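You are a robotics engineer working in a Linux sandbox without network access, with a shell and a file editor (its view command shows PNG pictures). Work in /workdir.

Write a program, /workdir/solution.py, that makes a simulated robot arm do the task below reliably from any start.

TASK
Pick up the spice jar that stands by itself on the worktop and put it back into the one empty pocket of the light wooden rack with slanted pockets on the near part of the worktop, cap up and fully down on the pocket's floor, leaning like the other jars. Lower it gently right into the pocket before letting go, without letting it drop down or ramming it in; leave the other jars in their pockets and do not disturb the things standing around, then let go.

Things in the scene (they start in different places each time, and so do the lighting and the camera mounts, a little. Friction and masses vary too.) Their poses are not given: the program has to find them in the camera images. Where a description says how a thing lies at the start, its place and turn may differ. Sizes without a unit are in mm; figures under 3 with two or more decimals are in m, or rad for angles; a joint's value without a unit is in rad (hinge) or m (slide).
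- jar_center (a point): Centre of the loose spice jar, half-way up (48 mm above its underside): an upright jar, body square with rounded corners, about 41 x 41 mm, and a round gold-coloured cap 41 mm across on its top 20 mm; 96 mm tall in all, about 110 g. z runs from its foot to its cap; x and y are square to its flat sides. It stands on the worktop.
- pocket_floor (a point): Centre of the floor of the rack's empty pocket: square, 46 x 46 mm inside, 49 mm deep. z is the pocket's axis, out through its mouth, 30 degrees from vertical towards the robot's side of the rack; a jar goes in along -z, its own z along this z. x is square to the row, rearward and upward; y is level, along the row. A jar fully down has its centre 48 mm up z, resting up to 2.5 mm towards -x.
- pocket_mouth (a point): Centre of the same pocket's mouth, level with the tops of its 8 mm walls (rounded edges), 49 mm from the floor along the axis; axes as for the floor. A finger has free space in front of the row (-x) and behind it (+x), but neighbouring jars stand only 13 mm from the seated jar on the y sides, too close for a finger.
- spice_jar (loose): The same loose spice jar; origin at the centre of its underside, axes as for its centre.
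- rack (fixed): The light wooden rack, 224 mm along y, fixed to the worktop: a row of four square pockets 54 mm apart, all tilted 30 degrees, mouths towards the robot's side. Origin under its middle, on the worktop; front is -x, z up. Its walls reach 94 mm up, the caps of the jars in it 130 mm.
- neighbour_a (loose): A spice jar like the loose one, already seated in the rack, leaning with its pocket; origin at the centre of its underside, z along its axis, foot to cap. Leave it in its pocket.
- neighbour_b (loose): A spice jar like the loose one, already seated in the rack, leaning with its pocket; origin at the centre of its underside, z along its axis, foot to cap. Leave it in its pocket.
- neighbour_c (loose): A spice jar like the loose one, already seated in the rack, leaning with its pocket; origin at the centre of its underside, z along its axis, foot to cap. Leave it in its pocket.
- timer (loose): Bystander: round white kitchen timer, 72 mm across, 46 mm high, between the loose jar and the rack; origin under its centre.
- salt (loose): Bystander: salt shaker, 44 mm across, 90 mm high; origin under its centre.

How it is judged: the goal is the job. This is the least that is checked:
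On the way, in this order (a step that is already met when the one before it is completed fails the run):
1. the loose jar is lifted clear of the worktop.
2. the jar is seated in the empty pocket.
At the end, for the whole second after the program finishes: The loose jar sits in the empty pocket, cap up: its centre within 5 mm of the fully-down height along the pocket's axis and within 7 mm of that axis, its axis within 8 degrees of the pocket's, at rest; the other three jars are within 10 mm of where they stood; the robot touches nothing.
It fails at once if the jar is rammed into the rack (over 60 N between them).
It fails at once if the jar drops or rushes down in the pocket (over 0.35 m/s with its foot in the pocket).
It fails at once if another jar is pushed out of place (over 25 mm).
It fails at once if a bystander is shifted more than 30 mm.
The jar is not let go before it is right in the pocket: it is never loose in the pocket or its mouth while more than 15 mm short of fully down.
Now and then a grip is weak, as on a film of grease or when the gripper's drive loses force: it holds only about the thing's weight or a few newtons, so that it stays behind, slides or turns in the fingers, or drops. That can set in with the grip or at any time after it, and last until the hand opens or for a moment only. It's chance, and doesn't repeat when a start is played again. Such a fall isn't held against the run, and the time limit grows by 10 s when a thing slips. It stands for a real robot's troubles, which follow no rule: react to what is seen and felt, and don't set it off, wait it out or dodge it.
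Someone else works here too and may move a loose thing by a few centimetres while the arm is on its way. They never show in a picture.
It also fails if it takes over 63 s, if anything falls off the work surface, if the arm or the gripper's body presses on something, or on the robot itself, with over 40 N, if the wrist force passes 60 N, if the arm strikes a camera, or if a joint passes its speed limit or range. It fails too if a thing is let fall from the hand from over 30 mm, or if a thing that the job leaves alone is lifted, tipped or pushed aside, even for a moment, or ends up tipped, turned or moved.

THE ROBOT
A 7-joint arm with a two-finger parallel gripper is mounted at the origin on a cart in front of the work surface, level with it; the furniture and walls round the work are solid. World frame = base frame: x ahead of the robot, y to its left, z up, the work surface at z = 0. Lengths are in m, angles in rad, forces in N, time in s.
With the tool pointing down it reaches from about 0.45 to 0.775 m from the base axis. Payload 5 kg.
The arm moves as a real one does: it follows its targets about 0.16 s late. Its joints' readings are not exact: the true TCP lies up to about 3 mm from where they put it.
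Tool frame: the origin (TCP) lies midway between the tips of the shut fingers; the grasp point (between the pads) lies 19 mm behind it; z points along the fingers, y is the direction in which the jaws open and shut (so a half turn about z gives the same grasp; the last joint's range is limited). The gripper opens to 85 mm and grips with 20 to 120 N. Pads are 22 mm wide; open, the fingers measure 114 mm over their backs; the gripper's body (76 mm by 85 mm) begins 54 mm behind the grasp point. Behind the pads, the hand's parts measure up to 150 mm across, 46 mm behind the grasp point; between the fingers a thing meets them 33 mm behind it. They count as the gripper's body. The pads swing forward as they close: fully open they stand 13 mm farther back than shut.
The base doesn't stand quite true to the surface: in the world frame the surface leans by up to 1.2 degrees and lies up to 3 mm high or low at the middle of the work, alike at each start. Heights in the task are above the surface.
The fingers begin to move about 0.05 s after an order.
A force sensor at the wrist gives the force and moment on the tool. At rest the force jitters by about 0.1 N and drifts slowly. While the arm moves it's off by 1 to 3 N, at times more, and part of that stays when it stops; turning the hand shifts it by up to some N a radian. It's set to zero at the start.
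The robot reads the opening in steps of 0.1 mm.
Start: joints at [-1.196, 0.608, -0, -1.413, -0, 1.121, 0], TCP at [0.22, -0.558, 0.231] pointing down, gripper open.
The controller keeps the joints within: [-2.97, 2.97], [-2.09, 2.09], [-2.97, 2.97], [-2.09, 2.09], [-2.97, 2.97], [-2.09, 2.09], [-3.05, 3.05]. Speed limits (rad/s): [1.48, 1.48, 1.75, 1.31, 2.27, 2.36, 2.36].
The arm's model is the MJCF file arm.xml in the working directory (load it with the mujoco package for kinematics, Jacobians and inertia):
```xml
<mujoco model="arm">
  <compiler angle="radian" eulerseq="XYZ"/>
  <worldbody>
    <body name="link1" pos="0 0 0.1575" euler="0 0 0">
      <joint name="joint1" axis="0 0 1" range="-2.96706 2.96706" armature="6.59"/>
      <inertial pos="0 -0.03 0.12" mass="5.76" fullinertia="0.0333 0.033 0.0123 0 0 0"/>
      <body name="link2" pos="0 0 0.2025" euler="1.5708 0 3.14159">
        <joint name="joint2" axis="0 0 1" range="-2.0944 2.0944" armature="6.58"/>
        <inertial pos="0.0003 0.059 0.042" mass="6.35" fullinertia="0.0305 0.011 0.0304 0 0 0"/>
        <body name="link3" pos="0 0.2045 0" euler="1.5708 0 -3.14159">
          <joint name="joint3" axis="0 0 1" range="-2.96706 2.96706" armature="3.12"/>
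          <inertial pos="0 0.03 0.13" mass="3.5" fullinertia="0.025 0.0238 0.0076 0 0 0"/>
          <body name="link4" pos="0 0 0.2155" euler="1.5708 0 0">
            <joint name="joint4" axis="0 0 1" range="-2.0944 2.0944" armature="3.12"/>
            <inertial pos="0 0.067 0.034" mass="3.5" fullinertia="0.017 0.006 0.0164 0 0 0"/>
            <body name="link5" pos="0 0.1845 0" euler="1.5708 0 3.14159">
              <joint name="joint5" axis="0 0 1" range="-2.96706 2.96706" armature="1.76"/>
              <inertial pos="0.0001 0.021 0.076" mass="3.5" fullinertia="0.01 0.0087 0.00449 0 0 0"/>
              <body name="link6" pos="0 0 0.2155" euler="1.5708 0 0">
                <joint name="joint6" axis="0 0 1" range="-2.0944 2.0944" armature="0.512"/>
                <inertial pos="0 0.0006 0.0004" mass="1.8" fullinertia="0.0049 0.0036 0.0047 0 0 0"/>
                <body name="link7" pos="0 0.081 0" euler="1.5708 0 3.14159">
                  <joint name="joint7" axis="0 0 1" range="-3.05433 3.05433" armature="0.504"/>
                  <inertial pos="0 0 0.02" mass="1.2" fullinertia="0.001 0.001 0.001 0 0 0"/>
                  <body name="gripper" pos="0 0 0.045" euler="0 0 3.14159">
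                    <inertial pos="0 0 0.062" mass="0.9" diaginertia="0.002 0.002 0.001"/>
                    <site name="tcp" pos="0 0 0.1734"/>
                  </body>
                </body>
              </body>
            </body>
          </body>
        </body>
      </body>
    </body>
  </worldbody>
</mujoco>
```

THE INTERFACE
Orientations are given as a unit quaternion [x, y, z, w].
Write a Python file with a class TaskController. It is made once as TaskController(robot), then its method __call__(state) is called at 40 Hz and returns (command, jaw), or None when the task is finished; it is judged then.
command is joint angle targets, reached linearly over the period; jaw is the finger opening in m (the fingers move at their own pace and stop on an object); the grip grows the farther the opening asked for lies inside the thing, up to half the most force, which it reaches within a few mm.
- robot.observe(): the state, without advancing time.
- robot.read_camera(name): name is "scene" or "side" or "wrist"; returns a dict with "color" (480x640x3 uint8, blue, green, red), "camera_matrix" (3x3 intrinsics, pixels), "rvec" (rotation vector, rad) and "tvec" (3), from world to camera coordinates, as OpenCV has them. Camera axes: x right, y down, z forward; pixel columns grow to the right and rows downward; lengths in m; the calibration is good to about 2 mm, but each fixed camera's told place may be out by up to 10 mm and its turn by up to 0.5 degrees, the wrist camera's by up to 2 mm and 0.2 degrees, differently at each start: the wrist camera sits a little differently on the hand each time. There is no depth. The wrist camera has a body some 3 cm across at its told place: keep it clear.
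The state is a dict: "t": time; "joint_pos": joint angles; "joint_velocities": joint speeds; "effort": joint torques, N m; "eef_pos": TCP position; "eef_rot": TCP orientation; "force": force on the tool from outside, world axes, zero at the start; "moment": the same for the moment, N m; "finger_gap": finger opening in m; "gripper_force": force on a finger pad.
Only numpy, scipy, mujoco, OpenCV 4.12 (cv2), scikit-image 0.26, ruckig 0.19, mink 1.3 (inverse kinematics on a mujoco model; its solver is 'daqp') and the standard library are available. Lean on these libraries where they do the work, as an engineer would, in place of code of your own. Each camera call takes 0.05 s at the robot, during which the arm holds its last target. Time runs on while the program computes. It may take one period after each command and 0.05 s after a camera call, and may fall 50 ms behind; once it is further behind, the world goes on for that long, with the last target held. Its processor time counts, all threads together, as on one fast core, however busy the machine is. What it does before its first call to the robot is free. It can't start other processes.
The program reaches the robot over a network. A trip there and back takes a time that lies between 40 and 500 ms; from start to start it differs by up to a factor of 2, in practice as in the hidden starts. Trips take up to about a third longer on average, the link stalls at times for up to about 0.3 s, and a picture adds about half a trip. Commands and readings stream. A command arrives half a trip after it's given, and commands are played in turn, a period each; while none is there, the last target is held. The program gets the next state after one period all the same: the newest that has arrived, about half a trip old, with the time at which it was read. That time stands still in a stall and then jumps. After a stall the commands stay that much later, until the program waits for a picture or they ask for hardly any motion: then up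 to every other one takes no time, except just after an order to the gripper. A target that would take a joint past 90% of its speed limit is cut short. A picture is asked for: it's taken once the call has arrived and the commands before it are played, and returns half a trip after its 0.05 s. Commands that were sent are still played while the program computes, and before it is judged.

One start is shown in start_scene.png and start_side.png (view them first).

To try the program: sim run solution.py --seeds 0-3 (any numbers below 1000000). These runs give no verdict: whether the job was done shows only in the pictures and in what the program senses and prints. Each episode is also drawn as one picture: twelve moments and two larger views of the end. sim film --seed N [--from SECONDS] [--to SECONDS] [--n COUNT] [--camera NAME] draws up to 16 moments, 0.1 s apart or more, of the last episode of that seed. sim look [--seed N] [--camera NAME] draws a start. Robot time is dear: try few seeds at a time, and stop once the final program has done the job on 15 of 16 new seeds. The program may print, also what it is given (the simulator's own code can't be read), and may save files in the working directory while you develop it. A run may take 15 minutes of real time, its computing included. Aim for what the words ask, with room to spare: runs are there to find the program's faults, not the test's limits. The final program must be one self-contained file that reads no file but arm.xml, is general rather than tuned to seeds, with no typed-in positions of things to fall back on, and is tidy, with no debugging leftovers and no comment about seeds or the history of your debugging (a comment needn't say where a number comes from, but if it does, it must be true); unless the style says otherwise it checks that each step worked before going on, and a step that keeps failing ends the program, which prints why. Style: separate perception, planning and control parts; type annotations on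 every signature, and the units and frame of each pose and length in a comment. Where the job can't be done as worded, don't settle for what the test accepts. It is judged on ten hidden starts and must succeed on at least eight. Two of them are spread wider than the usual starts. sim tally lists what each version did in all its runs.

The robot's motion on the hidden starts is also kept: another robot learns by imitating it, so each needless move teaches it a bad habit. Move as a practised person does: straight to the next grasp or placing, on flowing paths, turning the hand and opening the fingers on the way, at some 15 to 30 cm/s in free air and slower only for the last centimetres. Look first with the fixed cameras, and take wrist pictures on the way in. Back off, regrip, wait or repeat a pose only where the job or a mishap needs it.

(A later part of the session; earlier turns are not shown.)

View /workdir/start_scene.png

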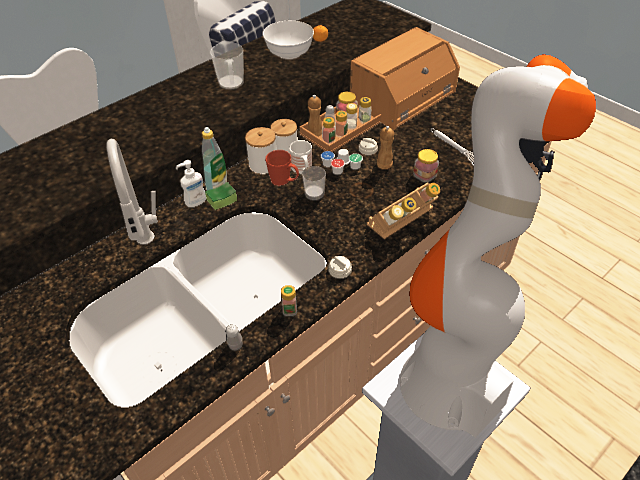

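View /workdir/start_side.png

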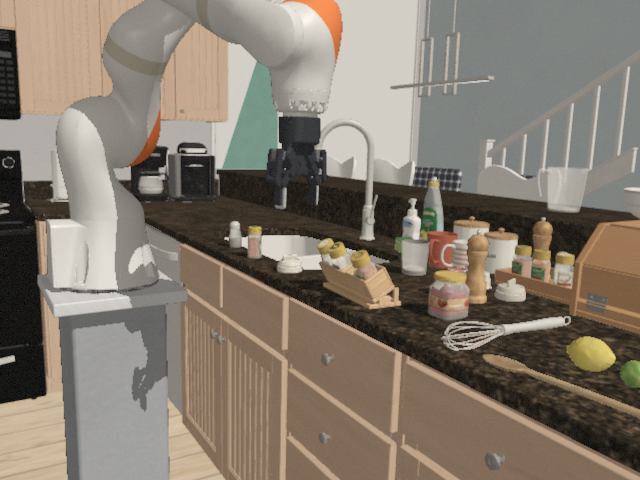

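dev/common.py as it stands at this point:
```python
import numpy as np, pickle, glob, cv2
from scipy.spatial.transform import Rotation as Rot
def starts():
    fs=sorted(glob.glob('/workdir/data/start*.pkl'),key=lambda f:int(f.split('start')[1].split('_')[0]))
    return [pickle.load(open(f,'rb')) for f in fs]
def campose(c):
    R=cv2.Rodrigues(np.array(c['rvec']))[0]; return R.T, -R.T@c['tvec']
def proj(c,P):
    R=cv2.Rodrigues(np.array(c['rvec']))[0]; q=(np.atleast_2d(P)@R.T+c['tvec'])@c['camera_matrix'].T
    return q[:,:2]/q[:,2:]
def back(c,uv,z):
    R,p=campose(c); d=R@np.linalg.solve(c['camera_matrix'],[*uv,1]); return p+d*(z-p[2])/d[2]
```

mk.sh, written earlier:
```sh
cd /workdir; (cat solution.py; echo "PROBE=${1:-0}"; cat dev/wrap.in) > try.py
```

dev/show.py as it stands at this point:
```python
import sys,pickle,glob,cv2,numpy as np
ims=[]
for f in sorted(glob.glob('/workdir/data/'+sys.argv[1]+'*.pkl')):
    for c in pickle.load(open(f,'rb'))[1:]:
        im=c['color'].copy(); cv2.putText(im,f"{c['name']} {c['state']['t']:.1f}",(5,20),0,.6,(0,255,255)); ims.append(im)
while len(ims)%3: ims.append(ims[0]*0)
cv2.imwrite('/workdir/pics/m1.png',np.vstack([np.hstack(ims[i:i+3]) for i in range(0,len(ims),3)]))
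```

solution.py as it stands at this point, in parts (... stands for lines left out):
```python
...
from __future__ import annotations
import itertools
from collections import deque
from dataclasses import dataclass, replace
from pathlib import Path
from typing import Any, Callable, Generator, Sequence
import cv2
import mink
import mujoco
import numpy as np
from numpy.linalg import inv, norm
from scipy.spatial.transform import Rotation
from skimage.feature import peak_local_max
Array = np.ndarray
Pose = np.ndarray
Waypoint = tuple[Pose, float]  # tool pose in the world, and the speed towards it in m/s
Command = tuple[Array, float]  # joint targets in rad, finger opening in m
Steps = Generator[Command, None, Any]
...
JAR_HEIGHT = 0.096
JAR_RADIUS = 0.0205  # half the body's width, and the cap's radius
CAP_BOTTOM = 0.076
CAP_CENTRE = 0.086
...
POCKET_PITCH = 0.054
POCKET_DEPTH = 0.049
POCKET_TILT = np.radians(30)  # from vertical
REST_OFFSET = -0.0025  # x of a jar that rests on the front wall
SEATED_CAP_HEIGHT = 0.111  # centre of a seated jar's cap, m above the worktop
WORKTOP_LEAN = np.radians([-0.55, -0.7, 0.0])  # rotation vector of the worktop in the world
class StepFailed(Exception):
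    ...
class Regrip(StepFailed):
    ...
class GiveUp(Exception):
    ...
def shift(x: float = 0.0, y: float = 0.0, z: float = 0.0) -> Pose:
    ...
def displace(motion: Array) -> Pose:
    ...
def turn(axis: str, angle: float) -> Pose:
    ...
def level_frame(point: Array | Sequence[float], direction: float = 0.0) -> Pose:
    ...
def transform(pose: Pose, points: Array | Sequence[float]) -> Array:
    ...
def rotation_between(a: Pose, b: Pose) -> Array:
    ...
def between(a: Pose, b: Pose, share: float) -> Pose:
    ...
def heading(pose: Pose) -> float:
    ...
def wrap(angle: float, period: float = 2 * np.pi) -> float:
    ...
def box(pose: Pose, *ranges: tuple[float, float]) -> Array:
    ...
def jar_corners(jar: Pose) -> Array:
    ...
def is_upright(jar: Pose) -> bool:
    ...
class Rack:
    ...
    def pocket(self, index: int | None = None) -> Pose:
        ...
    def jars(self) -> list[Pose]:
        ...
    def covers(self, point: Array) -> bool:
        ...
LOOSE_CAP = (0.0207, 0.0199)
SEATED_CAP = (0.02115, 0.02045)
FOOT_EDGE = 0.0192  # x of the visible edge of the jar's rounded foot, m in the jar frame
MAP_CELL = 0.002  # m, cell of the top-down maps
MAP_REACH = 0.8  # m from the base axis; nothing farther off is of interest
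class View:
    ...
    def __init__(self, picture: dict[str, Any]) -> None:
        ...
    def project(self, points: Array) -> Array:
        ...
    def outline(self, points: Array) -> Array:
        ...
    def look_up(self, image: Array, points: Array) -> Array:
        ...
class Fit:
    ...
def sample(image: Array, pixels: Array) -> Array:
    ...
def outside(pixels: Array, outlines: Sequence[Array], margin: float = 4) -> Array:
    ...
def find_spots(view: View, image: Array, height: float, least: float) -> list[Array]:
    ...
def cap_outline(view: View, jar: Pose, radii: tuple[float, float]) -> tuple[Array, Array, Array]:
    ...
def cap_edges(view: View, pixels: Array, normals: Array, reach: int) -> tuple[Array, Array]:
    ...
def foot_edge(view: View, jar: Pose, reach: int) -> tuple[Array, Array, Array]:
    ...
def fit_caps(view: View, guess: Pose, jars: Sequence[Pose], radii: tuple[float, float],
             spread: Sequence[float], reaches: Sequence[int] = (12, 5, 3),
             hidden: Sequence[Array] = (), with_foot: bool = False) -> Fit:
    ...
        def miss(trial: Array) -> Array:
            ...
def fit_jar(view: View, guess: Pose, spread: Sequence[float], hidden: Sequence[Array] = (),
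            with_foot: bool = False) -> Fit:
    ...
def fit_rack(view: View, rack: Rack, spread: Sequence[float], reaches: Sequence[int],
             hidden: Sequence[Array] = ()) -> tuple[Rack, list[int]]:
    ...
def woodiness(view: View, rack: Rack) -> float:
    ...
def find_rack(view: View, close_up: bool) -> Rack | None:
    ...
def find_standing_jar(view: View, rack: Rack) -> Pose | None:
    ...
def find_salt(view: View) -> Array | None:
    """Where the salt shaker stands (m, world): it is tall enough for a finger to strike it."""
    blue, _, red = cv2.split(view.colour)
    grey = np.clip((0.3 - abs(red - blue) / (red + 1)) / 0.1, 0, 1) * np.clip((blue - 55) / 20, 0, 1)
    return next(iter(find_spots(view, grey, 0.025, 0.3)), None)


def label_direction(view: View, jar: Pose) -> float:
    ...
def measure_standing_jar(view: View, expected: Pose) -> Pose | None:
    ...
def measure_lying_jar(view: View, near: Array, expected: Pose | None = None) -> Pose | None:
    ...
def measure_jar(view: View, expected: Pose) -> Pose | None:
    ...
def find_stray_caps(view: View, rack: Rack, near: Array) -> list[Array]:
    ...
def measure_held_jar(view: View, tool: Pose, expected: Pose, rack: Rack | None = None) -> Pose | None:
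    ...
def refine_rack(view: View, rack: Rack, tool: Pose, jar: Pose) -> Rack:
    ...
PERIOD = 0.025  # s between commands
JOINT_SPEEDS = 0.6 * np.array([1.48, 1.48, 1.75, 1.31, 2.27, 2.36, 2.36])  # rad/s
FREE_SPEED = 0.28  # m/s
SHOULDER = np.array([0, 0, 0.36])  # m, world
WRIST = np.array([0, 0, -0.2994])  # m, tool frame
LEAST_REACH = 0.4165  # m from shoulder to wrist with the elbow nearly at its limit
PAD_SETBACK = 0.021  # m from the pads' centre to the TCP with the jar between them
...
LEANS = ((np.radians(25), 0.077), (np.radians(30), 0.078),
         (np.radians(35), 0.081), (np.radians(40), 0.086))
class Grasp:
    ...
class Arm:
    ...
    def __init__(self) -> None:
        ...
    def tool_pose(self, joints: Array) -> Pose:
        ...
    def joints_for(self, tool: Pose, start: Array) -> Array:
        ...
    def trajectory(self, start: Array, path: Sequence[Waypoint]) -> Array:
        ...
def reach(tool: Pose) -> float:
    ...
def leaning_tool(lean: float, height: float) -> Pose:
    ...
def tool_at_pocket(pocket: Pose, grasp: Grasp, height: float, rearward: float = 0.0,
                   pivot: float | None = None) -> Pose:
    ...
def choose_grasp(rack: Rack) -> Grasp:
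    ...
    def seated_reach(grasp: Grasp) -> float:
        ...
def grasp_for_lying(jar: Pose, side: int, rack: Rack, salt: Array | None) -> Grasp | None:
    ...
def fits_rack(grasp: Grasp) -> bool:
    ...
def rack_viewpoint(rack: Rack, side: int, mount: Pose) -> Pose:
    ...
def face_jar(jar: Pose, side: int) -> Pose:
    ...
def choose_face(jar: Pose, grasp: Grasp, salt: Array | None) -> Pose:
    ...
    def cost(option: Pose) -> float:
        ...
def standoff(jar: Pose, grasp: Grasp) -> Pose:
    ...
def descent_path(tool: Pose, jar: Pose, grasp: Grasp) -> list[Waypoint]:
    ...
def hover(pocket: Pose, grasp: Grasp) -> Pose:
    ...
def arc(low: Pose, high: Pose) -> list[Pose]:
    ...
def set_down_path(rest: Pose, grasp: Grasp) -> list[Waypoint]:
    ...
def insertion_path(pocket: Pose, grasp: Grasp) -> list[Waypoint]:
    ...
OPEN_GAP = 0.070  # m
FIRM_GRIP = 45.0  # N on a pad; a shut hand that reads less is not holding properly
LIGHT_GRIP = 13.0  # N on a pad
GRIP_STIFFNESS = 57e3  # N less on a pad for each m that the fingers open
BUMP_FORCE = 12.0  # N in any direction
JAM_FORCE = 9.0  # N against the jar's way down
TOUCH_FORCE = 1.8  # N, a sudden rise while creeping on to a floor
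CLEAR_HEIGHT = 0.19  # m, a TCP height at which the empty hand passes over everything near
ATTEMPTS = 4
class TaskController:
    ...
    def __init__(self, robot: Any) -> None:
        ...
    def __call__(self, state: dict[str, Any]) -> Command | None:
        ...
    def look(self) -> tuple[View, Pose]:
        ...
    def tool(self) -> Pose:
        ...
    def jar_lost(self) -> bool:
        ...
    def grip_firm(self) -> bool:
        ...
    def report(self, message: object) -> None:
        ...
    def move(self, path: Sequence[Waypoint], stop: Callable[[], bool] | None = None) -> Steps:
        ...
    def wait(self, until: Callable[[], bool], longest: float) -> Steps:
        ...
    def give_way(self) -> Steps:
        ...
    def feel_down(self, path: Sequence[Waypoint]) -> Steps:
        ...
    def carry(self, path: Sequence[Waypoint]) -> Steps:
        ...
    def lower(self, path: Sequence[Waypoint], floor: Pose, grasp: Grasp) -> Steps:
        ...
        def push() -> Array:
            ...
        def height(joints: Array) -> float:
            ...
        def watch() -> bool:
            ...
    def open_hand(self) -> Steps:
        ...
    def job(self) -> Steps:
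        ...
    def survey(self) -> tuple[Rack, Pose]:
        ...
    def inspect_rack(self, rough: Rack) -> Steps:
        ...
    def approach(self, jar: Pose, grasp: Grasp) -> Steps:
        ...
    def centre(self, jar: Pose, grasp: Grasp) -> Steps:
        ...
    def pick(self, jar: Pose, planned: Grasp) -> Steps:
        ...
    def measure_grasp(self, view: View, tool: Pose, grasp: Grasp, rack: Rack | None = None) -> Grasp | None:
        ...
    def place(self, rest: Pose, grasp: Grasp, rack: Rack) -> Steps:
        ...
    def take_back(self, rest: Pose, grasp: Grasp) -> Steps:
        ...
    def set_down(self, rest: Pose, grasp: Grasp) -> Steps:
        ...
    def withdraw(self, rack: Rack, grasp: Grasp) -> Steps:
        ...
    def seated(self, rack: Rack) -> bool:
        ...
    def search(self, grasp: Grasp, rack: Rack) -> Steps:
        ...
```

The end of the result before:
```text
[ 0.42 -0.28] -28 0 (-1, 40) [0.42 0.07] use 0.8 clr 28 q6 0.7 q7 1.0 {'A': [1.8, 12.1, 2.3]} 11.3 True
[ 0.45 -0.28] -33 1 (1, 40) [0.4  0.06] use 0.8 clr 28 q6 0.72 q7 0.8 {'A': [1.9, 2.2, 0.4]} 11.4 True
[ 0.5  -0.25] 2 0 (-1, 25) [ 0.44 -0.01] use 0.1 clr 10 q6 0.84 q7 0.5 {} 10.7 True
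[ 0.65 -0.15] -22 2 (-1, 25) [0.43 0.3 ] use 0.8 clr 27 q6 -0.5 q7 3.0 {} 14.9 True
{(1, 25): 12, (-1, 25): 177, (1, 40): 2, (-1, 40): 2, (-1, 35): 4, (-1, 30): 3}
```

```bash
cd /workdir; cat >> dev/fault.in <<'E'
    def survey(s):
        global choose_grasp, LEAST_REACH
        r,j=super().survey(); mode=MODES[int(abs(next(p for p in s.rec.pics if 'scene' in p['name'])['tvec'][0])*1e6)]
        if mode[0]=='grasp':
            choose_grasp=lambda r: Grasp(mode[1],leaning_tool(*LEANS[mode[2]]))
            if mode[3]: g=choose_grasp(r); LEAST_REACH=mode[3]
        return r,j
E
sh dev/mk.sh; (cat try.py dev/fault.in; echo "MODES={350173:('offset',0,.008,0),314516:('grasp',-1,0,.46),315882:('grasp',1,0,0),327767:('grasp',1,2,0)}") > try2.py; sim run try2.py --seeds 5,2,12,4
```

```text
seed 5: ran (24.59 s, 0.15 s of it while the program computed)
  peaks (forces smoothed over 0.04 s; joint_speed as a share of its limit): {'wrist_N': 24.91, 'joint_speed': 0.46}
  printed:
      rack [ 547.7 -291.6   36.6] -18.6 3 side -1 lean 25 reach 0.495
      rack [ 534.5 -282.5   36.5] -19.8 3 side -1 lean 25 reach 0.476
      standing ([487.8, 42.1, -6.0], ([-4.3, -5.0, -5.0], [0.0, 0.0, -20.8]))
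      standing ([488.4, 42.1, -5.1], ([0.3, 0.6, 0.8], [0.0, 0.0, -0.8]))
      held ([0.2, -0.3, -0.4], [-0.0, -0.4, -0.0])
      held ([0.1, -0.0, 0.2], [0.0, 0.1, 0.0])
      refine [-1.7, 0.8, 0.1]
      stop at [0.0, 0.0, 46.3] push [-0.6 -2.4 26.5] deflection [ 0.24 -0.02] grip 12.9
      held ([1.0, -0.1, 3.5], [-0.0, 0.1, 0.0])
    10.1 s: the jar stopped 46 mm short of the pocket's floor.
      held ([-4.2, -0.0, 1.3], [0.0, 3.0, 0.0])
      stop at [-0.0, 0.1, -0.1] push [ 0.   0.4 12.7] deflection [ 0.01 -0.03] grip 10.3
    14.7 s: the jar shifted in the hand, so it was put back down.
      standing ([488.5, 42.9, -5.4], ([-0.6, 0.4, -0.2], [0.0, 0.0, -0.4]))
      held ([0.7, 0.3, -0.2], [-0.0, -0.6, 0.0])
      held ([0.0, -0.0, 0.2], [0.0, 0.2, -0.0])
      refine [-1.7, 0.8, 0.2]
      stop at [-0.0, -0.0, -1.1] push [-0.8  1.4  3.6] deflection [-0.04 -0.01] grip 14.4
      held ([0.1, 0.3, 0.0], [0.0, 0.0, -0.0])
      held ([-1.0, 0.3, -0.7], [0.0, 0.1, 0.0])
    23.1 s: the jar is seated in its pocket.
      key 350173 [('survey', 0.1), ('survey', 0.3), ('inspec', 2.0), ('approa', 4.4), ('centre', 5.6), ('pick:w', 6.6), ('place:', 8.7), ('place:', 10.3), ('place:', 11.6), ('centre', 15.1), ('pick:w', 16.6), ('place:', 18.6), ('place:', 22.1), ('seated', 23.2)]
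seed 2: ran (15.47 s, 0.15 s of it while the program computed)
  peaks (forces smoothed over 0.04 s; joint_speed as a share of its limit): {'wrist_N': 23.19, 'joint_speed': 0.5}; upsets: ['spice_jar was moved 19 mm at 4.3 s']
  printed:
      standing ([496.0, 179.5, -5.2], ([18.1, 6.6, -5.0], [0.0, -0.0, -33.4]))
      standing ([496.8, 181.4, -5.1], ([-1.2, 1.6, 0.2], [0.0, 0.0, -0.4]))
      held ([-0.1, -1.1, -0.2], [0.0, -0.2, -0.0])
      held ([0.0, -0.0, 0.0], [0.0, 0.0, -0.0])
      refine [0.4, 0.9, 0.1]
      stop at [-0.3, 0.0, -0.5] push [-1.   0.   6.5] deflection [ 0.05 -0.02] grip 13.2
      held ([0.0, -0.0, 0.2], [-0.0, -0.0, 0.0])
      held ([1.5, -0.6, -0.2], [-0.0, 0.0, 0.0])
    13.9 s: the jar is seated in its pocket.
      key 314516 [('survey', 0.1), ('survey', 0.3), ('inspec', 2.5), ('approa', 4.8), ('centre', 6.0), ('pick:w', 7.1), ('place:', 9.7), ('place:', 12.9), ('seated', 14.1)]
seed 12: ran (15.81 s, 0.15 s of it while the program computed)
  peaks (forces smoothed over 0.04 s; joint_speed as a share of its limit): {'wrist_N': 13.87, 'joint_speed': 0.46}
  printed:
      standing ([490.0, 180.0, -4.8], ([1.6, 2.0, -4.3], [-0.0, -0.0, -43.6]))
      standing ([490.6, 180.6, -4.5], ([0.8, 0.3, 0.3], [-0.0, -0.0, 0.7]))
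      held ([-0.1, 0.5, -0.3], [-0.0, -0.1, 0.0])
      held ([0.9, -0.0, 0.2], [-0.0, -0.4, -0.0])
      refine [-0.2, 0.6, 0.0]
      stop at [-0.1, -0.0, -0.3] push [-1.6  2.5  5.9] deflection [-0.05  0.01] grip 15.2
      held ([0.1, -0.0, 0.3], [-0.0, -0.0, -0.0])
      held ([-0.6, 0.0, -0.7], [0.0, -0.0, -0.0])
    14.3 s: the jar is seated in its pocket.
      key 315882 [('survey', 0.1), ('survey', 0.3), ('inspec', 2.5), ('approa', 5.2), ('centre', 6.5), ('pick:w', 7.5), ('place:', 10.1), ('place:', 13.3), ('seated', 14.5)]
seed 4: ran (13.52 s, 0.07 s of it while the program computed)
  peaks (forces smoothed over 0.04 s; joint_speed as a share of its limit): {'wrist_N': 18.63, 'joint_speed': 0.5}
  printed:
      standing ([446.1, -26.6, -4.4], ([-1.1, -5.0, -4.1], [-0.0, -0.0, 21.0]))
      standing ([446.3, -26.6, -4.6], ([0.1, -0.2, -0.3], [-0.0, -0.0, -2.1]))
      held ([-0.5, 0.8, -0.2], [-0.0, 0.2, -0.0])
      held ([-0.6, -0.0, -0.1], [-0.0, 0.3, 0.0])
      refine [1.4, -0.3, -0.5]
      stop at [-0.0, -0.0, -0.1] push [-3.3  0.8  6.6] deflection [-0.05 -0.01] grip 12.1
      held ([0.3, -0.1, 0.4], [-0.0, 0.1, -0.0])
      held ([1.0, -0.7, -0.7], [0.0, -0.0, 0.0])
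    12.0 s: the jar is seated in its pocket.
      key 327767 [('survey', 0.1), ('survey', 0.3), ('inspec', 2.6), ('approa', 4.1), ('centre', 5.3), ('pick:w', 6.4), ('place:', 7.9), ('place:', 11.0), ('seated', 12.2)]
seed 2 drawn, picture: /workdir/pics/film_38_2.png
seed 4 drawn, picture: /workdir/pics/film_38_4.png
seed 5 drawn, picture: /workdir/pics/film_38_5.png
seed 12 drawn, picture: /workdir/pics/film_38_12.png
4 run
```

View /workdir/pics/film_38_4.png

```bash
cd /workdir; mkdir -p data/look; for s in $(seq 20 69); do f=$(sim look --seed $s | sed 's/picture: //'); mv $f data/look/$s.png; done; cd dev; cat > lk.py <<'E'
import sys,glob; sys.path.insert(0,'/workdir')
from solution import *
import common
np.set_printoptions(precision=3,suppress=True,linewidth=220)
S=common.starts(); ref=S[0]['scene']; orb=cv2.SIFT_create(); k0,d0=orb.detectAndCompute(ref['color'],None); T=[]
for s in range(20,70):
    im=cv2.imread(f'/workdir/data/look/{s}.png'); k1,d1=orb.detectAndCompute(im,None)
    m=[a for a,b in cv2.BFMatcher().knnMatch(d0,d1,2) if a.distance<.7*b.distance]
    P=np.array([common.back(ref,k0[a.queryIdx].pt,0) for a in m]); U=np.array([k1[a.trainIdx].pt for a in m]); ok=(P[:,0]>.37)&(P[:,0]<1.05)
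    _,rv,tv,inl=cv2.solvePnPRansac(P[ok],U[ok],ref['camera_matrix'],None,reprojectionError=1.5)
    v=View(dict(ref,color=im,rvec=rv.ravel(),tvec=tv.ravel())); r=find_rack(v,False); j=find_standing_jar(v,r); sa=find_salt(v); g=choose_grasp(r)
    print(s,r.empty,r.row[:2,3],round(np.degrees(heading(r.row))),fit_rack(v,r,[.001]*6,(2,))[1],None if j is None else (j[:2,3],fit_caps(v,j,[np.eye(4)],LOOSE_CAP,[.001]*6,(2,)).support),sa[:2],g.side,round(np.degrees(np.arctan2(-g.tool[0,2],-g.tool[2,2]))))
    for p,c in [(transform(r.pocket(),(0,0,.049)),(0,0,255)),(transform(j,(0,0,.04)),(255,0,0)),(sa,(0,255,0))]: cv2.circle(im,tuple(v.project(p).round().astype(int)),3,c,-1)
    im=im[160:370,210:480].copy(); cv2.putText(im,str(s),(3,14),0,.5,(0,255,255)); T.append(im)
T+=[T[0]*0]*6
cv2.imwrite('/workdir/pics/m1.png',np.vstack([np.hstack(T[i:i+7]) for i in range(0,56,7)]))
E
python lk.py
```

View /workdir/pics/m1.png

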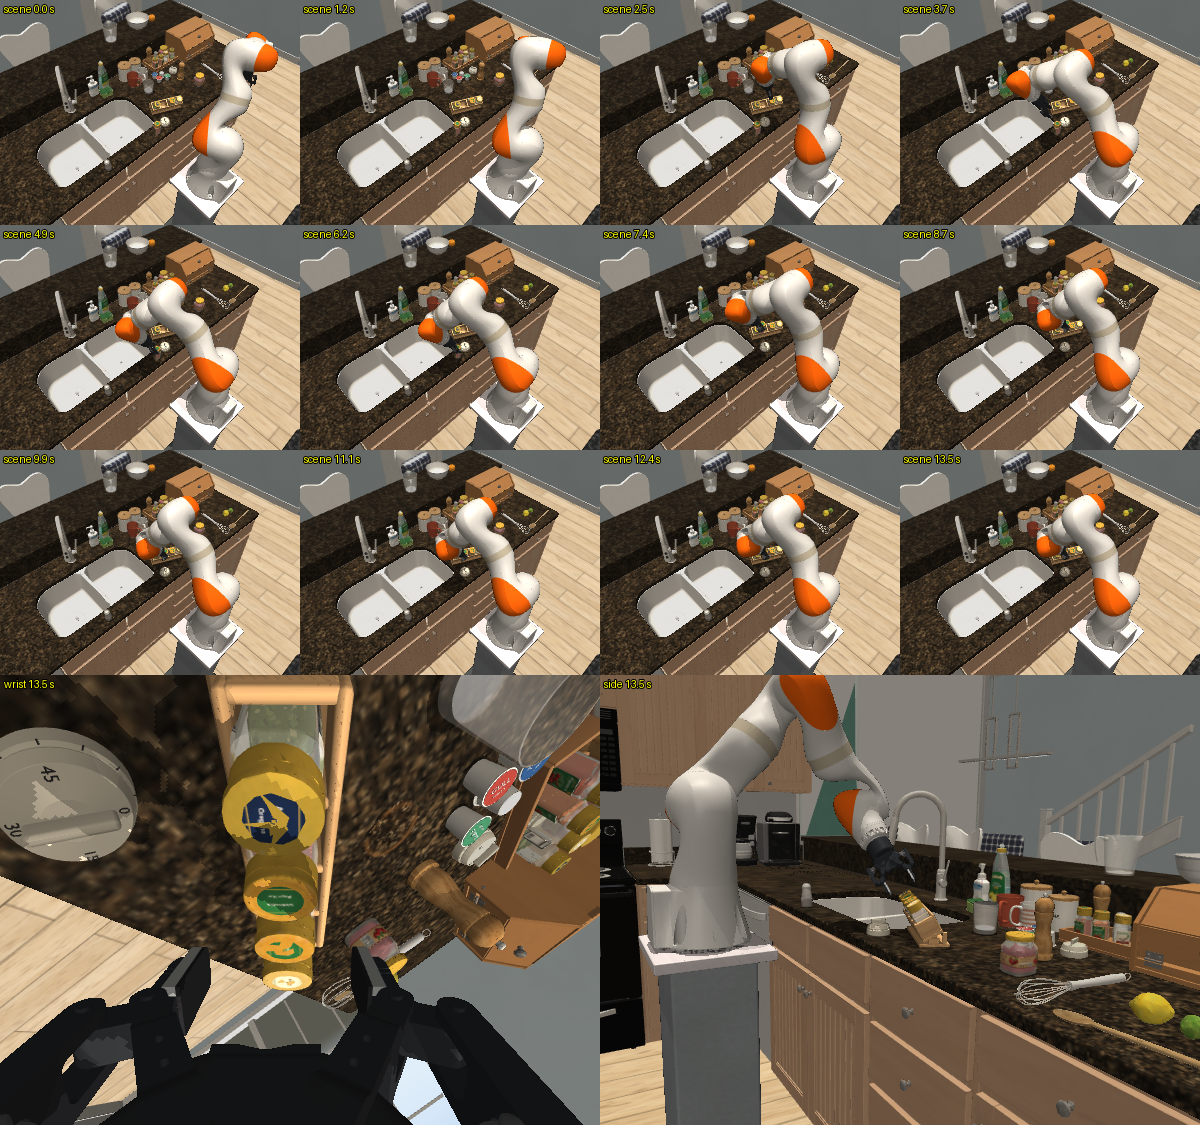

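```text
20 0 [ 0.528 -0.354] -14 [34, 26, 34] (array([0.426, 0.156]), [51]) [0.434 0.324] -1 25
21 0 [ 0.571 -0.273] -24 [34, 27, 42] (array([0.414, 0.113]), [46]) [ 0.748 -0.232] -1 25
22 1 [ 0.462 -0.411] -12 [44, 27, 28] (array([0.432, 0.221]), [44]) [0.418 0.332] -1 25
23 0 [ 0.597 -0.318] -23 [40, 31, 40] (array([0.453, 0.257]), [53]) [0.438 0.39 ] -1 25
24 3 [ 0.584 -0.382] -15 [34, 20, 24] (array([0.467, 0.097]), [53]) [ 0.438 -0.066] -1 25
25 1 [ 0.515 -0.369] -18 [42, 32, 36] (array([0.464, 0.129]), [53]) [0.414 0.336] -1 25
26 1 [ 0.587 -0.369] -11 [48, 23, 31] (array([0.416, 0.099]), [53]) [0.448 0.378] -1 25
27 0 [ 0.576 -0.369] -17 [34, 27, 38] (array([0.45 , 0.212]), [53]) [0.418 0.354] -1 25
28 3 [ 0.554 -0.342] -24 [35, 29, 38] (array([0.452, 0.244]), [50]) [0.464 0.384] -1 25
29 1 [ 0.537 -0.275] -20 [46, 36, 33] (array([0.446, 0.279]), [54]) [0.454 0.37 ] -1 25
30 0 [ 0.487 -0.396] -12 [25, 20, 34] (array([0.421, 0.185]), [50]) [0.42  0.346] -1 25
31 2 [ 0.602 -0.299] -15 [34, 37, 38] (array([0.463, 0.136]), [41]) [0.464 0.366] -1 25
32 1 [ 0.572 -0.246] -19 [44, 40, 36] (array([0.422, 0.064]), [52]) [0.422 0.394] -1 25
33 1 [ 0.598 -0.234] -20 [44, 35, 38] (array([0.476, 0.085]), [51]) [0.43  0.358] -1 25
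34 1 [ 0.46  -0.308] -11 [44, 25, 24] (array([0.464, 0.141]), [44]) [0.42  0.364] -1 25
35 1 [ 0.592 -0.344] -5 [46, 27, 31] (array([0.427, 0.012]), [50]) [0.434 0.316] -1 25
36 0 [ 0.473 -0.314] -16 [31, 22, 38] (array([0.425, 0.166]), [52]) [0.448 0.344] -1 25
37 0 [ 0.47  -0.373] -8 [22, 20, 28] (array([0.426, 0.226]), [44]) [0.42  0.346] -1 25
38 2 [ 0.451 -0.351] -11 [33, 30, 35] (array([0.429, 0.069]), [49]) [0.432 0.366] -1 25
39 2 [ 0.616 -0.263] -19 [36, 35, 46] (array([0.44 , 0.167]), [48]) [0.422 0.366] -1 25
40 0 [ 0.581 -0.314] -24 [37, 31, 40] (array([0.417, 0.205]), [50]) [0.462 0.32 ] -1 25
41 0 [ 0.518 -0.295] -5 [30, 18, 27] (array([0.427, 0.004]), [51]) [0.432 0.342] -1 25
42 1 [ 0.53  -0.372] -12 [44, 33, 29] (array([0.473, 0.167]), [52]) [0.468 0.346] -1 25
43 1 [ 0.536 -0.255] -7 [43, 22, 24] (array([0.442, 0.097]), [48]) [0.452 0.332] -1 25
44 0 [ 0.517 -0.383] -3 [26, 13, 30] (array([0.435, 0.108]), [53]) [0.422 0.302] -1 25
45 2 [ 0.45  -0.412] -7 [32, 29, 42] (array([0.438, 0.082]), [51]) [0.44 0.37] -1 25
46 3 [ 0.485 -0.321] -10 [18, 21, 25] (array([0.441, 0.055]), [45]) [0.428 0.378] -1 25
47 3 [ 0.564 -0.344] -24 [39, 28, 34] (array([0.449, 0.09 ]), [54]) [0.42  0.368] -1 25
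48 1 [ 0.49  -0.388] -11 [49, 27, 26] (array([0.464, 0.114]), [54]) [ 0.746 -0.232] -1 25
49 3 [ 0.556 -0.348] -12 [30, 19, 31] (array([0.45 , 0.081]), [53]) [0.44  0.392] -1 25
50 2 [ 0.611 -0.288] -4 [33, 33, 44] (array([0.43 , 0.038]), [49]) [0.458 0.334] -1 25
51 3 [ 0.545 -0.341] -21 [25, 28, 37] (array([0.43 , 0.009]), [52]) [0.452 0.354] -1 25
52 1 [ 0.497 -0.262] -26 [46, 39, 39] (array([0.45 , 0.157]), [54]) [0.466 0.346] -1 25
53 0 [ 0.522 -0.252] -4 [32, 18, 32] (array([0.444, 0.225]), [52]) [0.43  0.418] -1 25
54 1 [ 0.55  -0.236] -14 [43, 34, 34] (array([0.427, 0.115]), [53]) [0.444 0.334] -1 25
55 3 [ 0.466 -0.372] -20 [26, 26, 39] (array([0.437, 0.005]), [46]) [0.438 0.344] -1 25
56 1 [ 0.527 -0.349] -10 [48, 23, 26] (array([ 0.426, -0.001]), [50]) [0.444 0.338] -1 25
57 0 [ 0.46 -0.2 ] -18 [29, 28, 34] (array([0.476, 0.135]), [52]) [0.422 0.382] -1 30
58 2 [ 0.596 -0.276] -21 [32, 29, 37] (array([0.465, 0.05 ]), [52]) [0.426 0.37 ] -1 25
59 0 [ 0.624 -0.245] -17 [35, 29, 40] (array([0.473, 0.168]), [53]) [0.444 0.368] -1 25
60 3 [ 0.533 -0.333] -4 [31, 15, 33] (array([0.438, 0.017]), [53]) [0.41  0.326] -1 25
61 2 [ 0.504 -0.245] -9 [32, 31, 38] (array([0.472, 0.15 ]), [48]) [0.446 0.418] -1 25
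62 3 [ 0.584 -0.333] -20 [38, 28, 33] (array([0.422, 0.094]), [53]) [0.464 0.374] -1 25
63 3 [ 0.544 -0.252] -15 [32, 21, 32] (array([0.432, 0.137]), [52]) [0.462 0.356] -1 25
64 3 [ 0.481 -0.306] -19 [31, 22, 31] (array([0.471, 0.04 ]), [52]) [0.466 0.328] -1 30
65 2 [ 0.531 -0.401] -21 [39, 32, 42] (array([0.431, 0.211]), [53]) [0.412 0.36 ] -1 25
66 1 [ 0.56 -0.4 ] -13 [45, 25, 32] (array([0.445, 0.023]), [51]) [0.44 0.39] -1 25
67 1 [ 0.477 -0.326] -20 [48, 38, 34] (array([0.443, 0.037]), [52]) [0.45 0.4 ] -1 25
68 3 [ 0.609 -0.255] -12 [37, 26, 36] (array([ 0.422, -0.024]), [53]) [0.44  0.388] -1 25
69 3 [ 0.608 -0.296] -10 [33, 25, 30] (array([0.474, 0.156]), [50]) [0.452 0.37 ] -1 25
```

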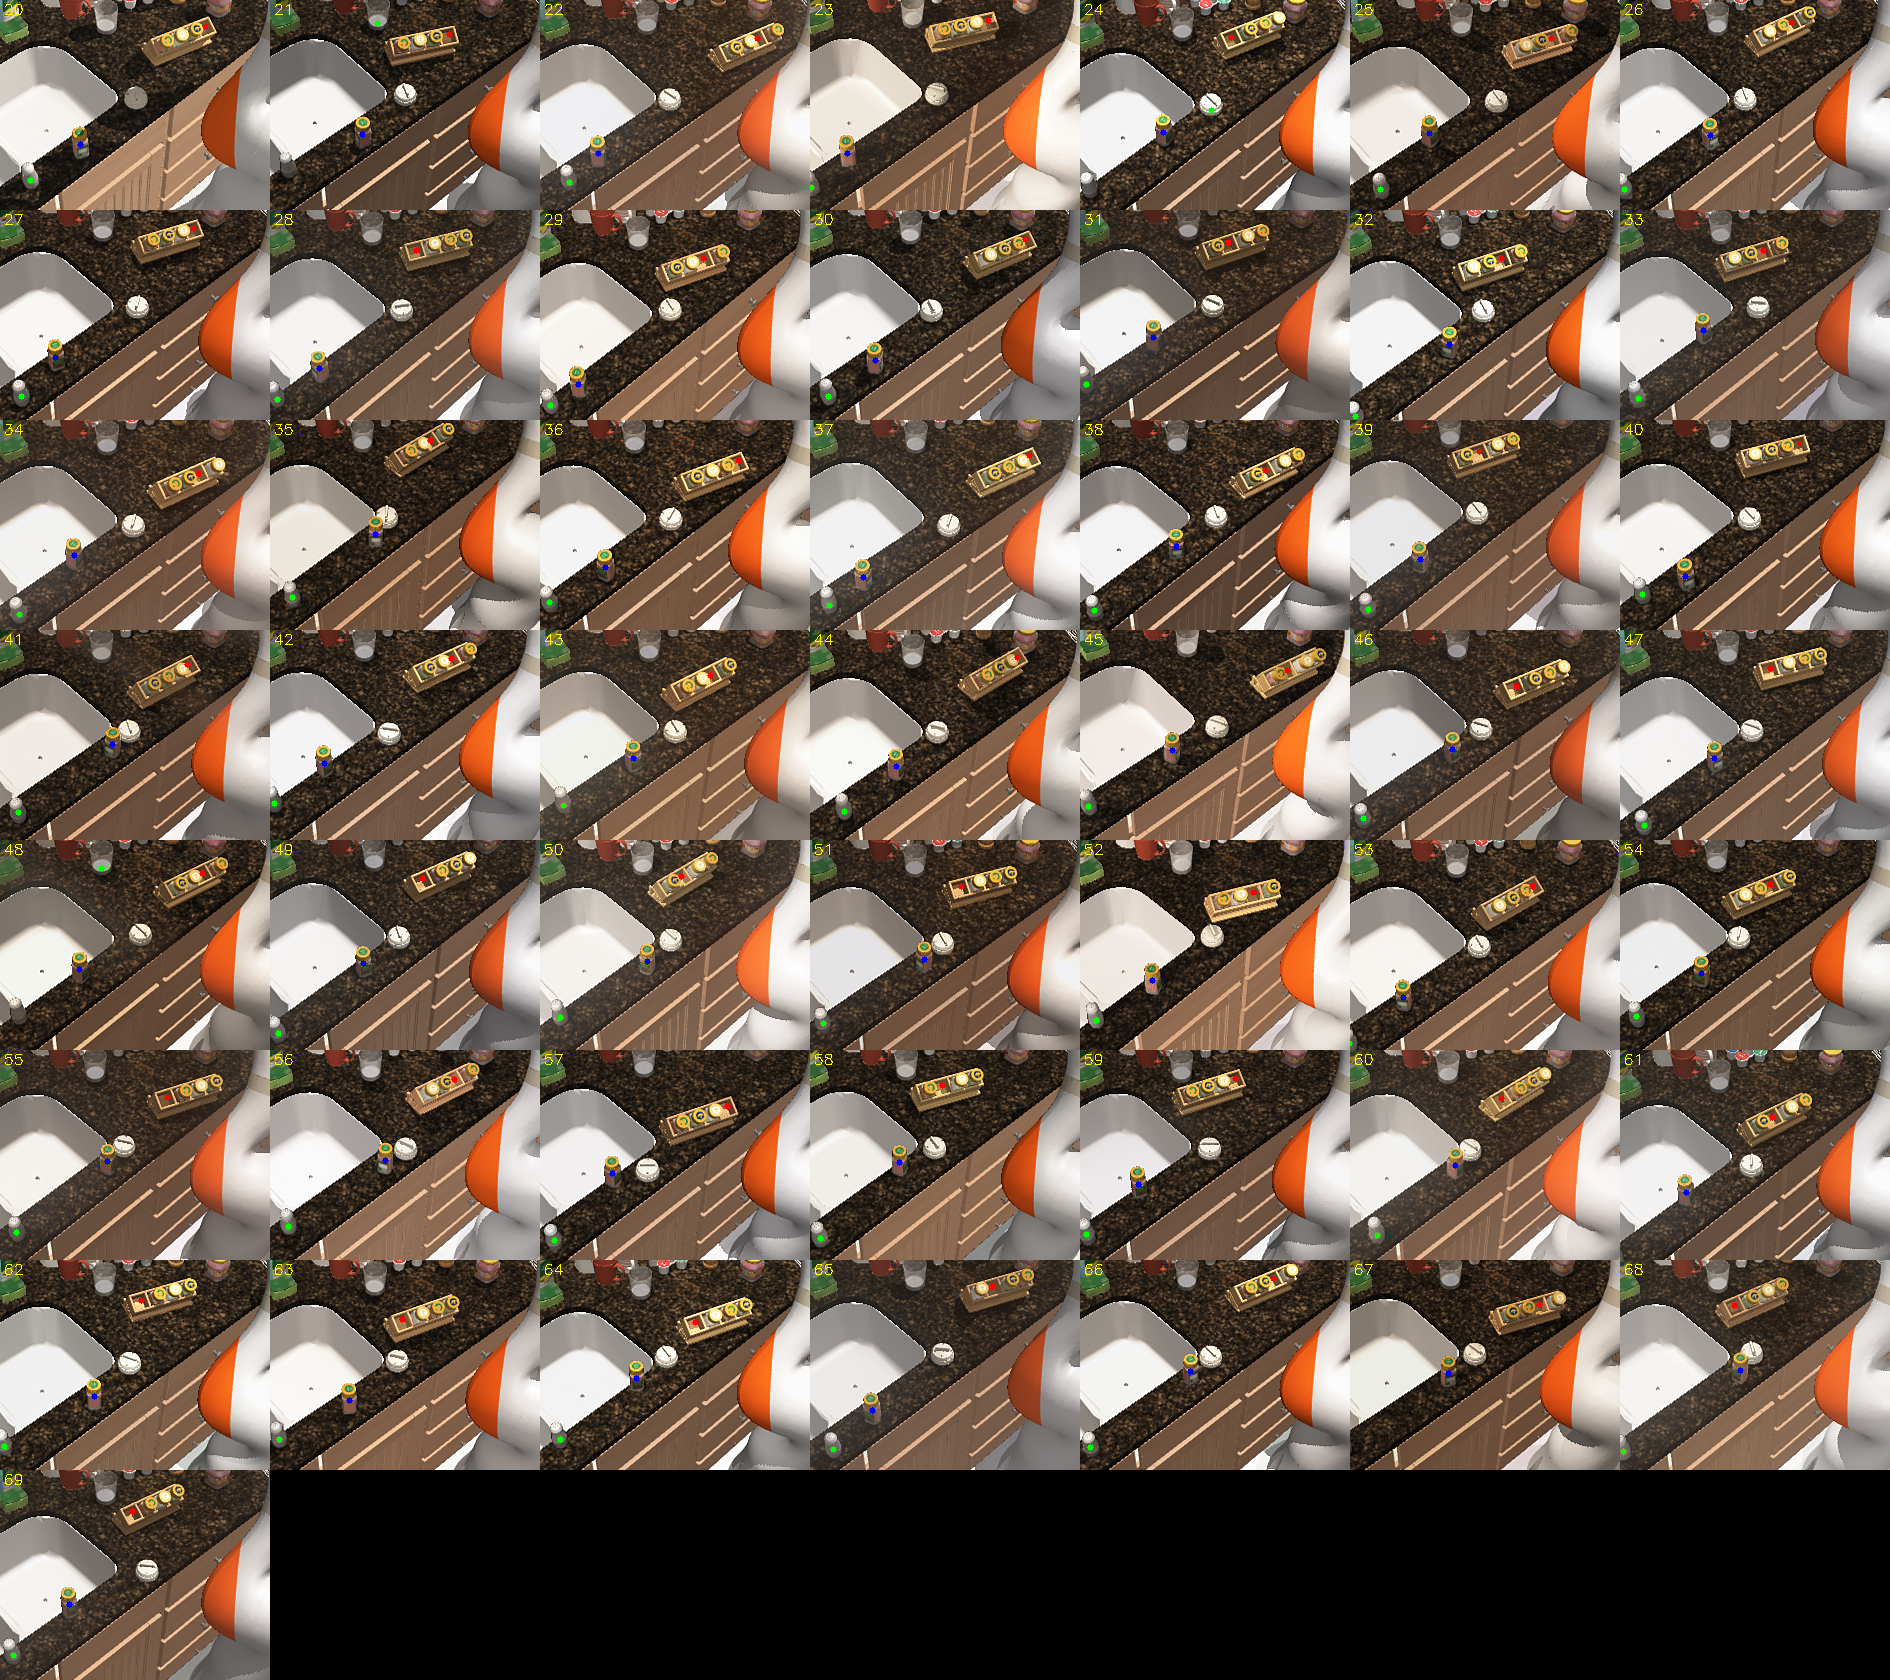

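```bash
cd /workdir; sed -i 's|np.clip((blue - 55) / 20, 0, 1)|np.clip((blue - 45) / 20, 0, 1)|' solution.py; (cd dev; python lk.py | awk '{print $1, $(NF-4),$(NF-3),$(NF-2)}' | grep -- "-0" ); sh dev/mk.sh; sim run try.py --seeds 57,64,29,45,68 | grep -v drawn
```

```bash
cd /workdir/dev; cat > rob.py <<'E'
import sys,glob,pickle; sys.path.insert(0,'/workdir')
from solution import *
A=Arm(); rng=np.random.default_rng(0)
V={'dark':lambda f:f*.6,'bright':lambda f:f*1.3,'warm':lambda f:f*[.9,1,1.05],'cool':lambda f:f*[1.12,1,.95],'haze':lambda f:f*.88+28,'noise':lambda f:f+rng.normal(0,5,f.shape),'blur':lambda f:cv2.GaussianBlur(f,None,1.1)}
R={k:{} for k in V}
for fn in sorted(glob.glob('/workdir/data/run_*')):
    pics,log,ex=pickle.load(open(fn,'rb')); mount=inv(A.tool_pose(log[0][0]['joint_pos']))@View(pics[0]).pose; G=ex['tool']; seen=set()
    for p in pics[1:]:
        n=p['name'][:5]
        if n in seen or n in('searc','seate','pick:'): continue
        seen.add(n)
        def meas(v):
            tool=v.pose@inv(mount)
            if n=='surve':
                r=find_rack(v,False); return None if r is None else find_standing_jar(v,r)
            if n=='inspe': r=find_rack(v,True); return None if r is None else r.pocket()
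            if n in('appro','centr'):
                e=tool@shift(z=.08*(n=='appro'))@inv(leaning_tool(*LEANS[0])); return measure_standing_jar(v,level_frame((e[0,3],e[1,3],-.003),heading(e)))
            return measure_held_jar(v,tool,tool@inv(G))
        a=meas(View(p))
        if a is None: print('base none',fn,n); continue
        for k,f in V.items():
            b=meas(View(dict(p,color=np.clip(f(p['color'].astype('f')),0,255).astype('uint8'))))
            R[k].setdefault(n,[]).append(np.nan if b is None else norm(a[:3,3]-b[:3,3])*1e3+(50 if abs(wrap(heading(a)-heading(b),np.pi/2))>.1 else 0))
for k in R: print(k,{n:(int(np.isnan(x).sum()),round(float(np.nanmax(x)),1)) for n,x in R[k].items()})
E
python rob.py
```

```text
48 [ 0.456 -0.102]
50 [ 0.502 -0.032]
seed 57: ran (15.28 s, 0.25 s of it while the program computed)
  peaks (forces smoothed over 0.04 s; joint_speed as a share of its limit): {'wrist_N': 24.53, 'joint_speed': 0.58}
  printed:
      rack [ 439.4 -292.8   39.2] -18.0 0 side -1 lean 25 reach 0.428
      rack [ 446.7 -275.6   36.3] -18.4 0 side -1 lean 30 reach 0.435
      standing ([492.4, 130.7, -4.5], ([6.0, 15.4, -3.8], [0.0, 0.0, -42.9]))
      standing ([492.0, 130.5, -4.0], ([0.1, -0.4, 0.5], [-0.0, 0.0, -0.9]))
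      held ([0.3, 1.2, -0.2], [0.0, -0.2, 0.0])
      held ([-0.1, 0.1, -0.0], [0.0, 0.0, -0.0])
      refine [0.0, 0.9, 0.3]
      stop at [-0.1, -0.0, -0.8] push [-0.2  1.6  2.9] deflection [-0.03 -0.02] grip 12.6
      held ([-0.5, 0.1, -0.1], [-0.0, -0.0, 0.0])
      held ([1.0, 0.8, -1.0], [-0.0, 0.1, -0.0])
    13.8 s: the jar is seated in its pocket.
      key 318655 [('survey', 0.1), ('survey', 0.3), ('inspec', 2.4), ('approa', 4.6), ('centre', 5.9), ('pick:w', 7.0), ('place:', 9.4), ('place:', 12.7), ('seated', 13.9)]
seed 64: ran (13.97 s, 0.23 s of it while the program computed)
  peaks (forces smoothed over 0.04 s; joint_speed as a share of its limit): {'wrist_N': 23.07, 'joint_speed': 0.54}; upsets: ['spice_jar was moved 25 mm at 3.2 s']
  printed:
      rack [ 517.9 -232.    39. ] -17.5 3 side -1 lean 25 reach 0.436
      rack [ 521.4 -230.    35.6] -18.9 3 side -1 lean 25 reach 0.434
      standing ([491.9, 62.2, -5.2], ([-8.6, 26.1, -4.2], [-0.0, 0.0, 10.8]))
      standing ([491.7, 62.1, -5.1], ([-0.1, -0.2, 0.1], [0.0, 0.0, -1.1]))
      held ([0.1, 1.6, -0.4], [0.0, -0.2, 0.0])
      held ([0.1, -0.0, 0.2], [0.0, 0.1, 0.0])
      refine [-1.4, 1.1, 0.1]
      stop at [-0.1, -0.0, -0.1] push [1.  0.5 8.1] deflection [-0.07 -0.02] grip 12.3
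      held ([0.5, -0.1, 0.2], [-0.0, 0.0, 0.0])
      held ([-0.8, 0.6, -0.4], [-0.0, 0.0, 0.0])
    12.5 s: the jar is seated in its pocket.
      key 326323 [('survey', 0.1), ('survey', 0.3), ('inspec', 2.1), ('approa', 4.2), ('centre', 5.5), ('pick:w', 6.5), ('place:', 8.3), ('place:', 11.5), ('seated', 12.6)]
seed 29: ran (15.98 s, 0.18 s of it while the program computed)
  peaks (forces smoothed over 0.04 s; joint_speed as a share of its limit): {'wrist_N': 22.11, 'joint_speed': 0.5}
  printed:
      rack [ 556.  -317.3   38.3] -20.0 1 side -1 lean 25 reach 0.515
      rack [ 540.8 -295.6   37.5] -20.0 1 side -1 lean 25 reach 0.489
      standing ([460.4, 275.1, -5.3], ([-11.7, 3.5, -4.6], [0.0, 0.0, -31.9]))
      standing ([459.8, 276.4, -5.9], ([-1.4, 0.3, -0.6], [-0.0, -0.0, -1.6]))
      held ([0.5, 0.2, -0.2], [-0.0, -0.4, -0.0])
      held ([-0.1, -0.0, 0.1], [-0.0, 0.1, -0.0])
      refine [-0.6, -1.0, 0.7]
      stop at [-0.1, -0.0, 0.0] push [-1.7  0.2  5.7] deflection [-0.08 -0.03] grip 13.2
      held ([0.4, 0.0, 0.1], [-0.0, 0.0, 0.0])
      held ([0.0, -1.4, 1.0], [-0.0, 0.0, -0.0])
    14.5 s: the jar is seated in its pocket.
      key 334719 [('survey', 0.1), ('survey', 0.3), ('inspec', 2.3), ('approa', 5.2), ('centre', 6.5), ('pick:w', 7.5), ('place:', 10.4), ('place:', 13.5), ('seated', 14.7)]
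seed 45: ran (15.88 s, 0.18 s of it while the program computed)
  peaks (forces smoothed over 0.04 s; joint_speed as a share of its limit): {'wrist_N': 23.57, 'joint_speed': 0.47}
  printed:
      rack [ 471.2 -376.6   39.5] -6.8 2 side -1 lean 25 reach 0.554
      rack [ 470.7 -386.    37.6] -7.6 2 side -1 lean 25 reach 0.56
      standing ([452.2, 79.8, -5.0], ([10.7, -8.7, -4.7], [-0.0, 0.0, -26.5]))
      standing ([453.4, 80.8, -4.7], ([-0.4, 1.5, 0.3], [0.0, -0.0, -0.1]))
      held ([0.3, -0.8, -0.1], [0.0, -0.3, 0.0])
      held ([0.3, -0.0, 0.0], [0.0, -0.1, 0.0])
      refine [-0.7, 1.2, 0.4]
      stop at [-0.0, 0.1, -0.6] push [-1.3  2.3  6.8] deflection [-0.08 -0.  ] grip 13.9
      held ([0.8, 0.0, 0.4], [-0.0, 0.0, -0.0])
      held ([0.3, 0.9, -0.4], [-0.0, 0.1, -0.0])
    14.3 s: the jar is seated in its pocket.
      key 315966 [('survey', 0.2), ('survey', 0.4), ('inspec', 2.0), ('approa', 4.7), ('centre', 6.0), ('pick:w', 7.1), ('place:', 9.8), ('place:', 13.2), ('seated', 14.5)]
seed 68: ran (14.09 s, 0.2 s of it while the program computed)
  peaks (forces smoothed over 0.04 s; joint_speed as a share of its limit): {'wrist_N': 19.35, 'joint_speed': 0.4}; upsets: ['spice_jar was moved 26 mm at 3.6 s']
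  printed:
      rack [ 651.2 -183.9   39.3] -12.8 3 side -1 lean 25 reach 0.53
      rack [ 637.5 -176.4   38.1] -11.8 3 side -1 lean 25 reach 0.518
      standing ([445.2, -2.2, -3.7], ([-19.0, 16.1, -3.1], [0.0, -0.0, -29.1]))
      standing ([445.5, -1.9, -3.4], ([-0.2, 0.3, 0.3], [-0.0, 0.0, -0.2]))
      held ([0.5, 0.5, -0.0], [0.0, -0.2, -0.0])
      held ([0.6, -0.0, -0.0], [0.0, -0.4, 0.0])
      refine [-1.7, 0.4, 0.5]
      stop at [-0.1, -0.0, -0.9] push [0.9 2.2 4.9] deflection [-0.06 -0.  ] grip 14.9
      held ([1.0, -0.0, 0.5], [0.0, 0.0, -0.0])
      held ([-1.3, -0.2, -0.4], [-0.0, 0.0, 0.0])
    12.6 s: the jar is seated in its pocket.
      key 323243 [('survey', 0.1), ('survey', 0.3), ('inspec', 2.5), ('approa', 4.3), ('centre', 5.6), ('pick:w', 6.6), ('place:', 8.3), ('place:', 11.6), ('seated', 12.8)]
5 run
```

```text
dark {'surve': (0, 0.6), 'inspe': (0, 0.1), 'appro': (0, 0.1), 'centr': (0, 0.4), 'place': (0, 0.2)}
bright {'surve': (0, 0.4), 'inspe': (0, 0.4), 'appro': (0, 0.4), 'centr': (0, 0.3), 'place': (0, 0.2)}
warm {'surve': (0, 0.5), 'inspe': (0, 0.1), 'appro': (0, 0.2), 'centr': (0, 0.1), 'place': (0, 0.2)}
cool {'surve': (0, 0.3), 'inspe': (0, 216.1), 'appro': (0, 0.3), 'centr': (0, 0.1), 'place': (0, 13.3)}
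haze {'surve': (0, 716.6), 'inspe': (0, 0.2), 'appro': (1, 0.2), 'centr': (0, 0.7), 'place': (0, 13.5)}
noise {'surve': (0, 0.6), 'inspe': (0, 0.3), 'appro': (0, 0.5), 'centr': (0, 0.2), 'place': (0, 0.4)}
blur {'surve': (0, 1.5), 'inspe': (0, 1.3), 'appro': (0, 2.4), 'centr': (0, 0.8), 'place': (0, 0.5)}
```

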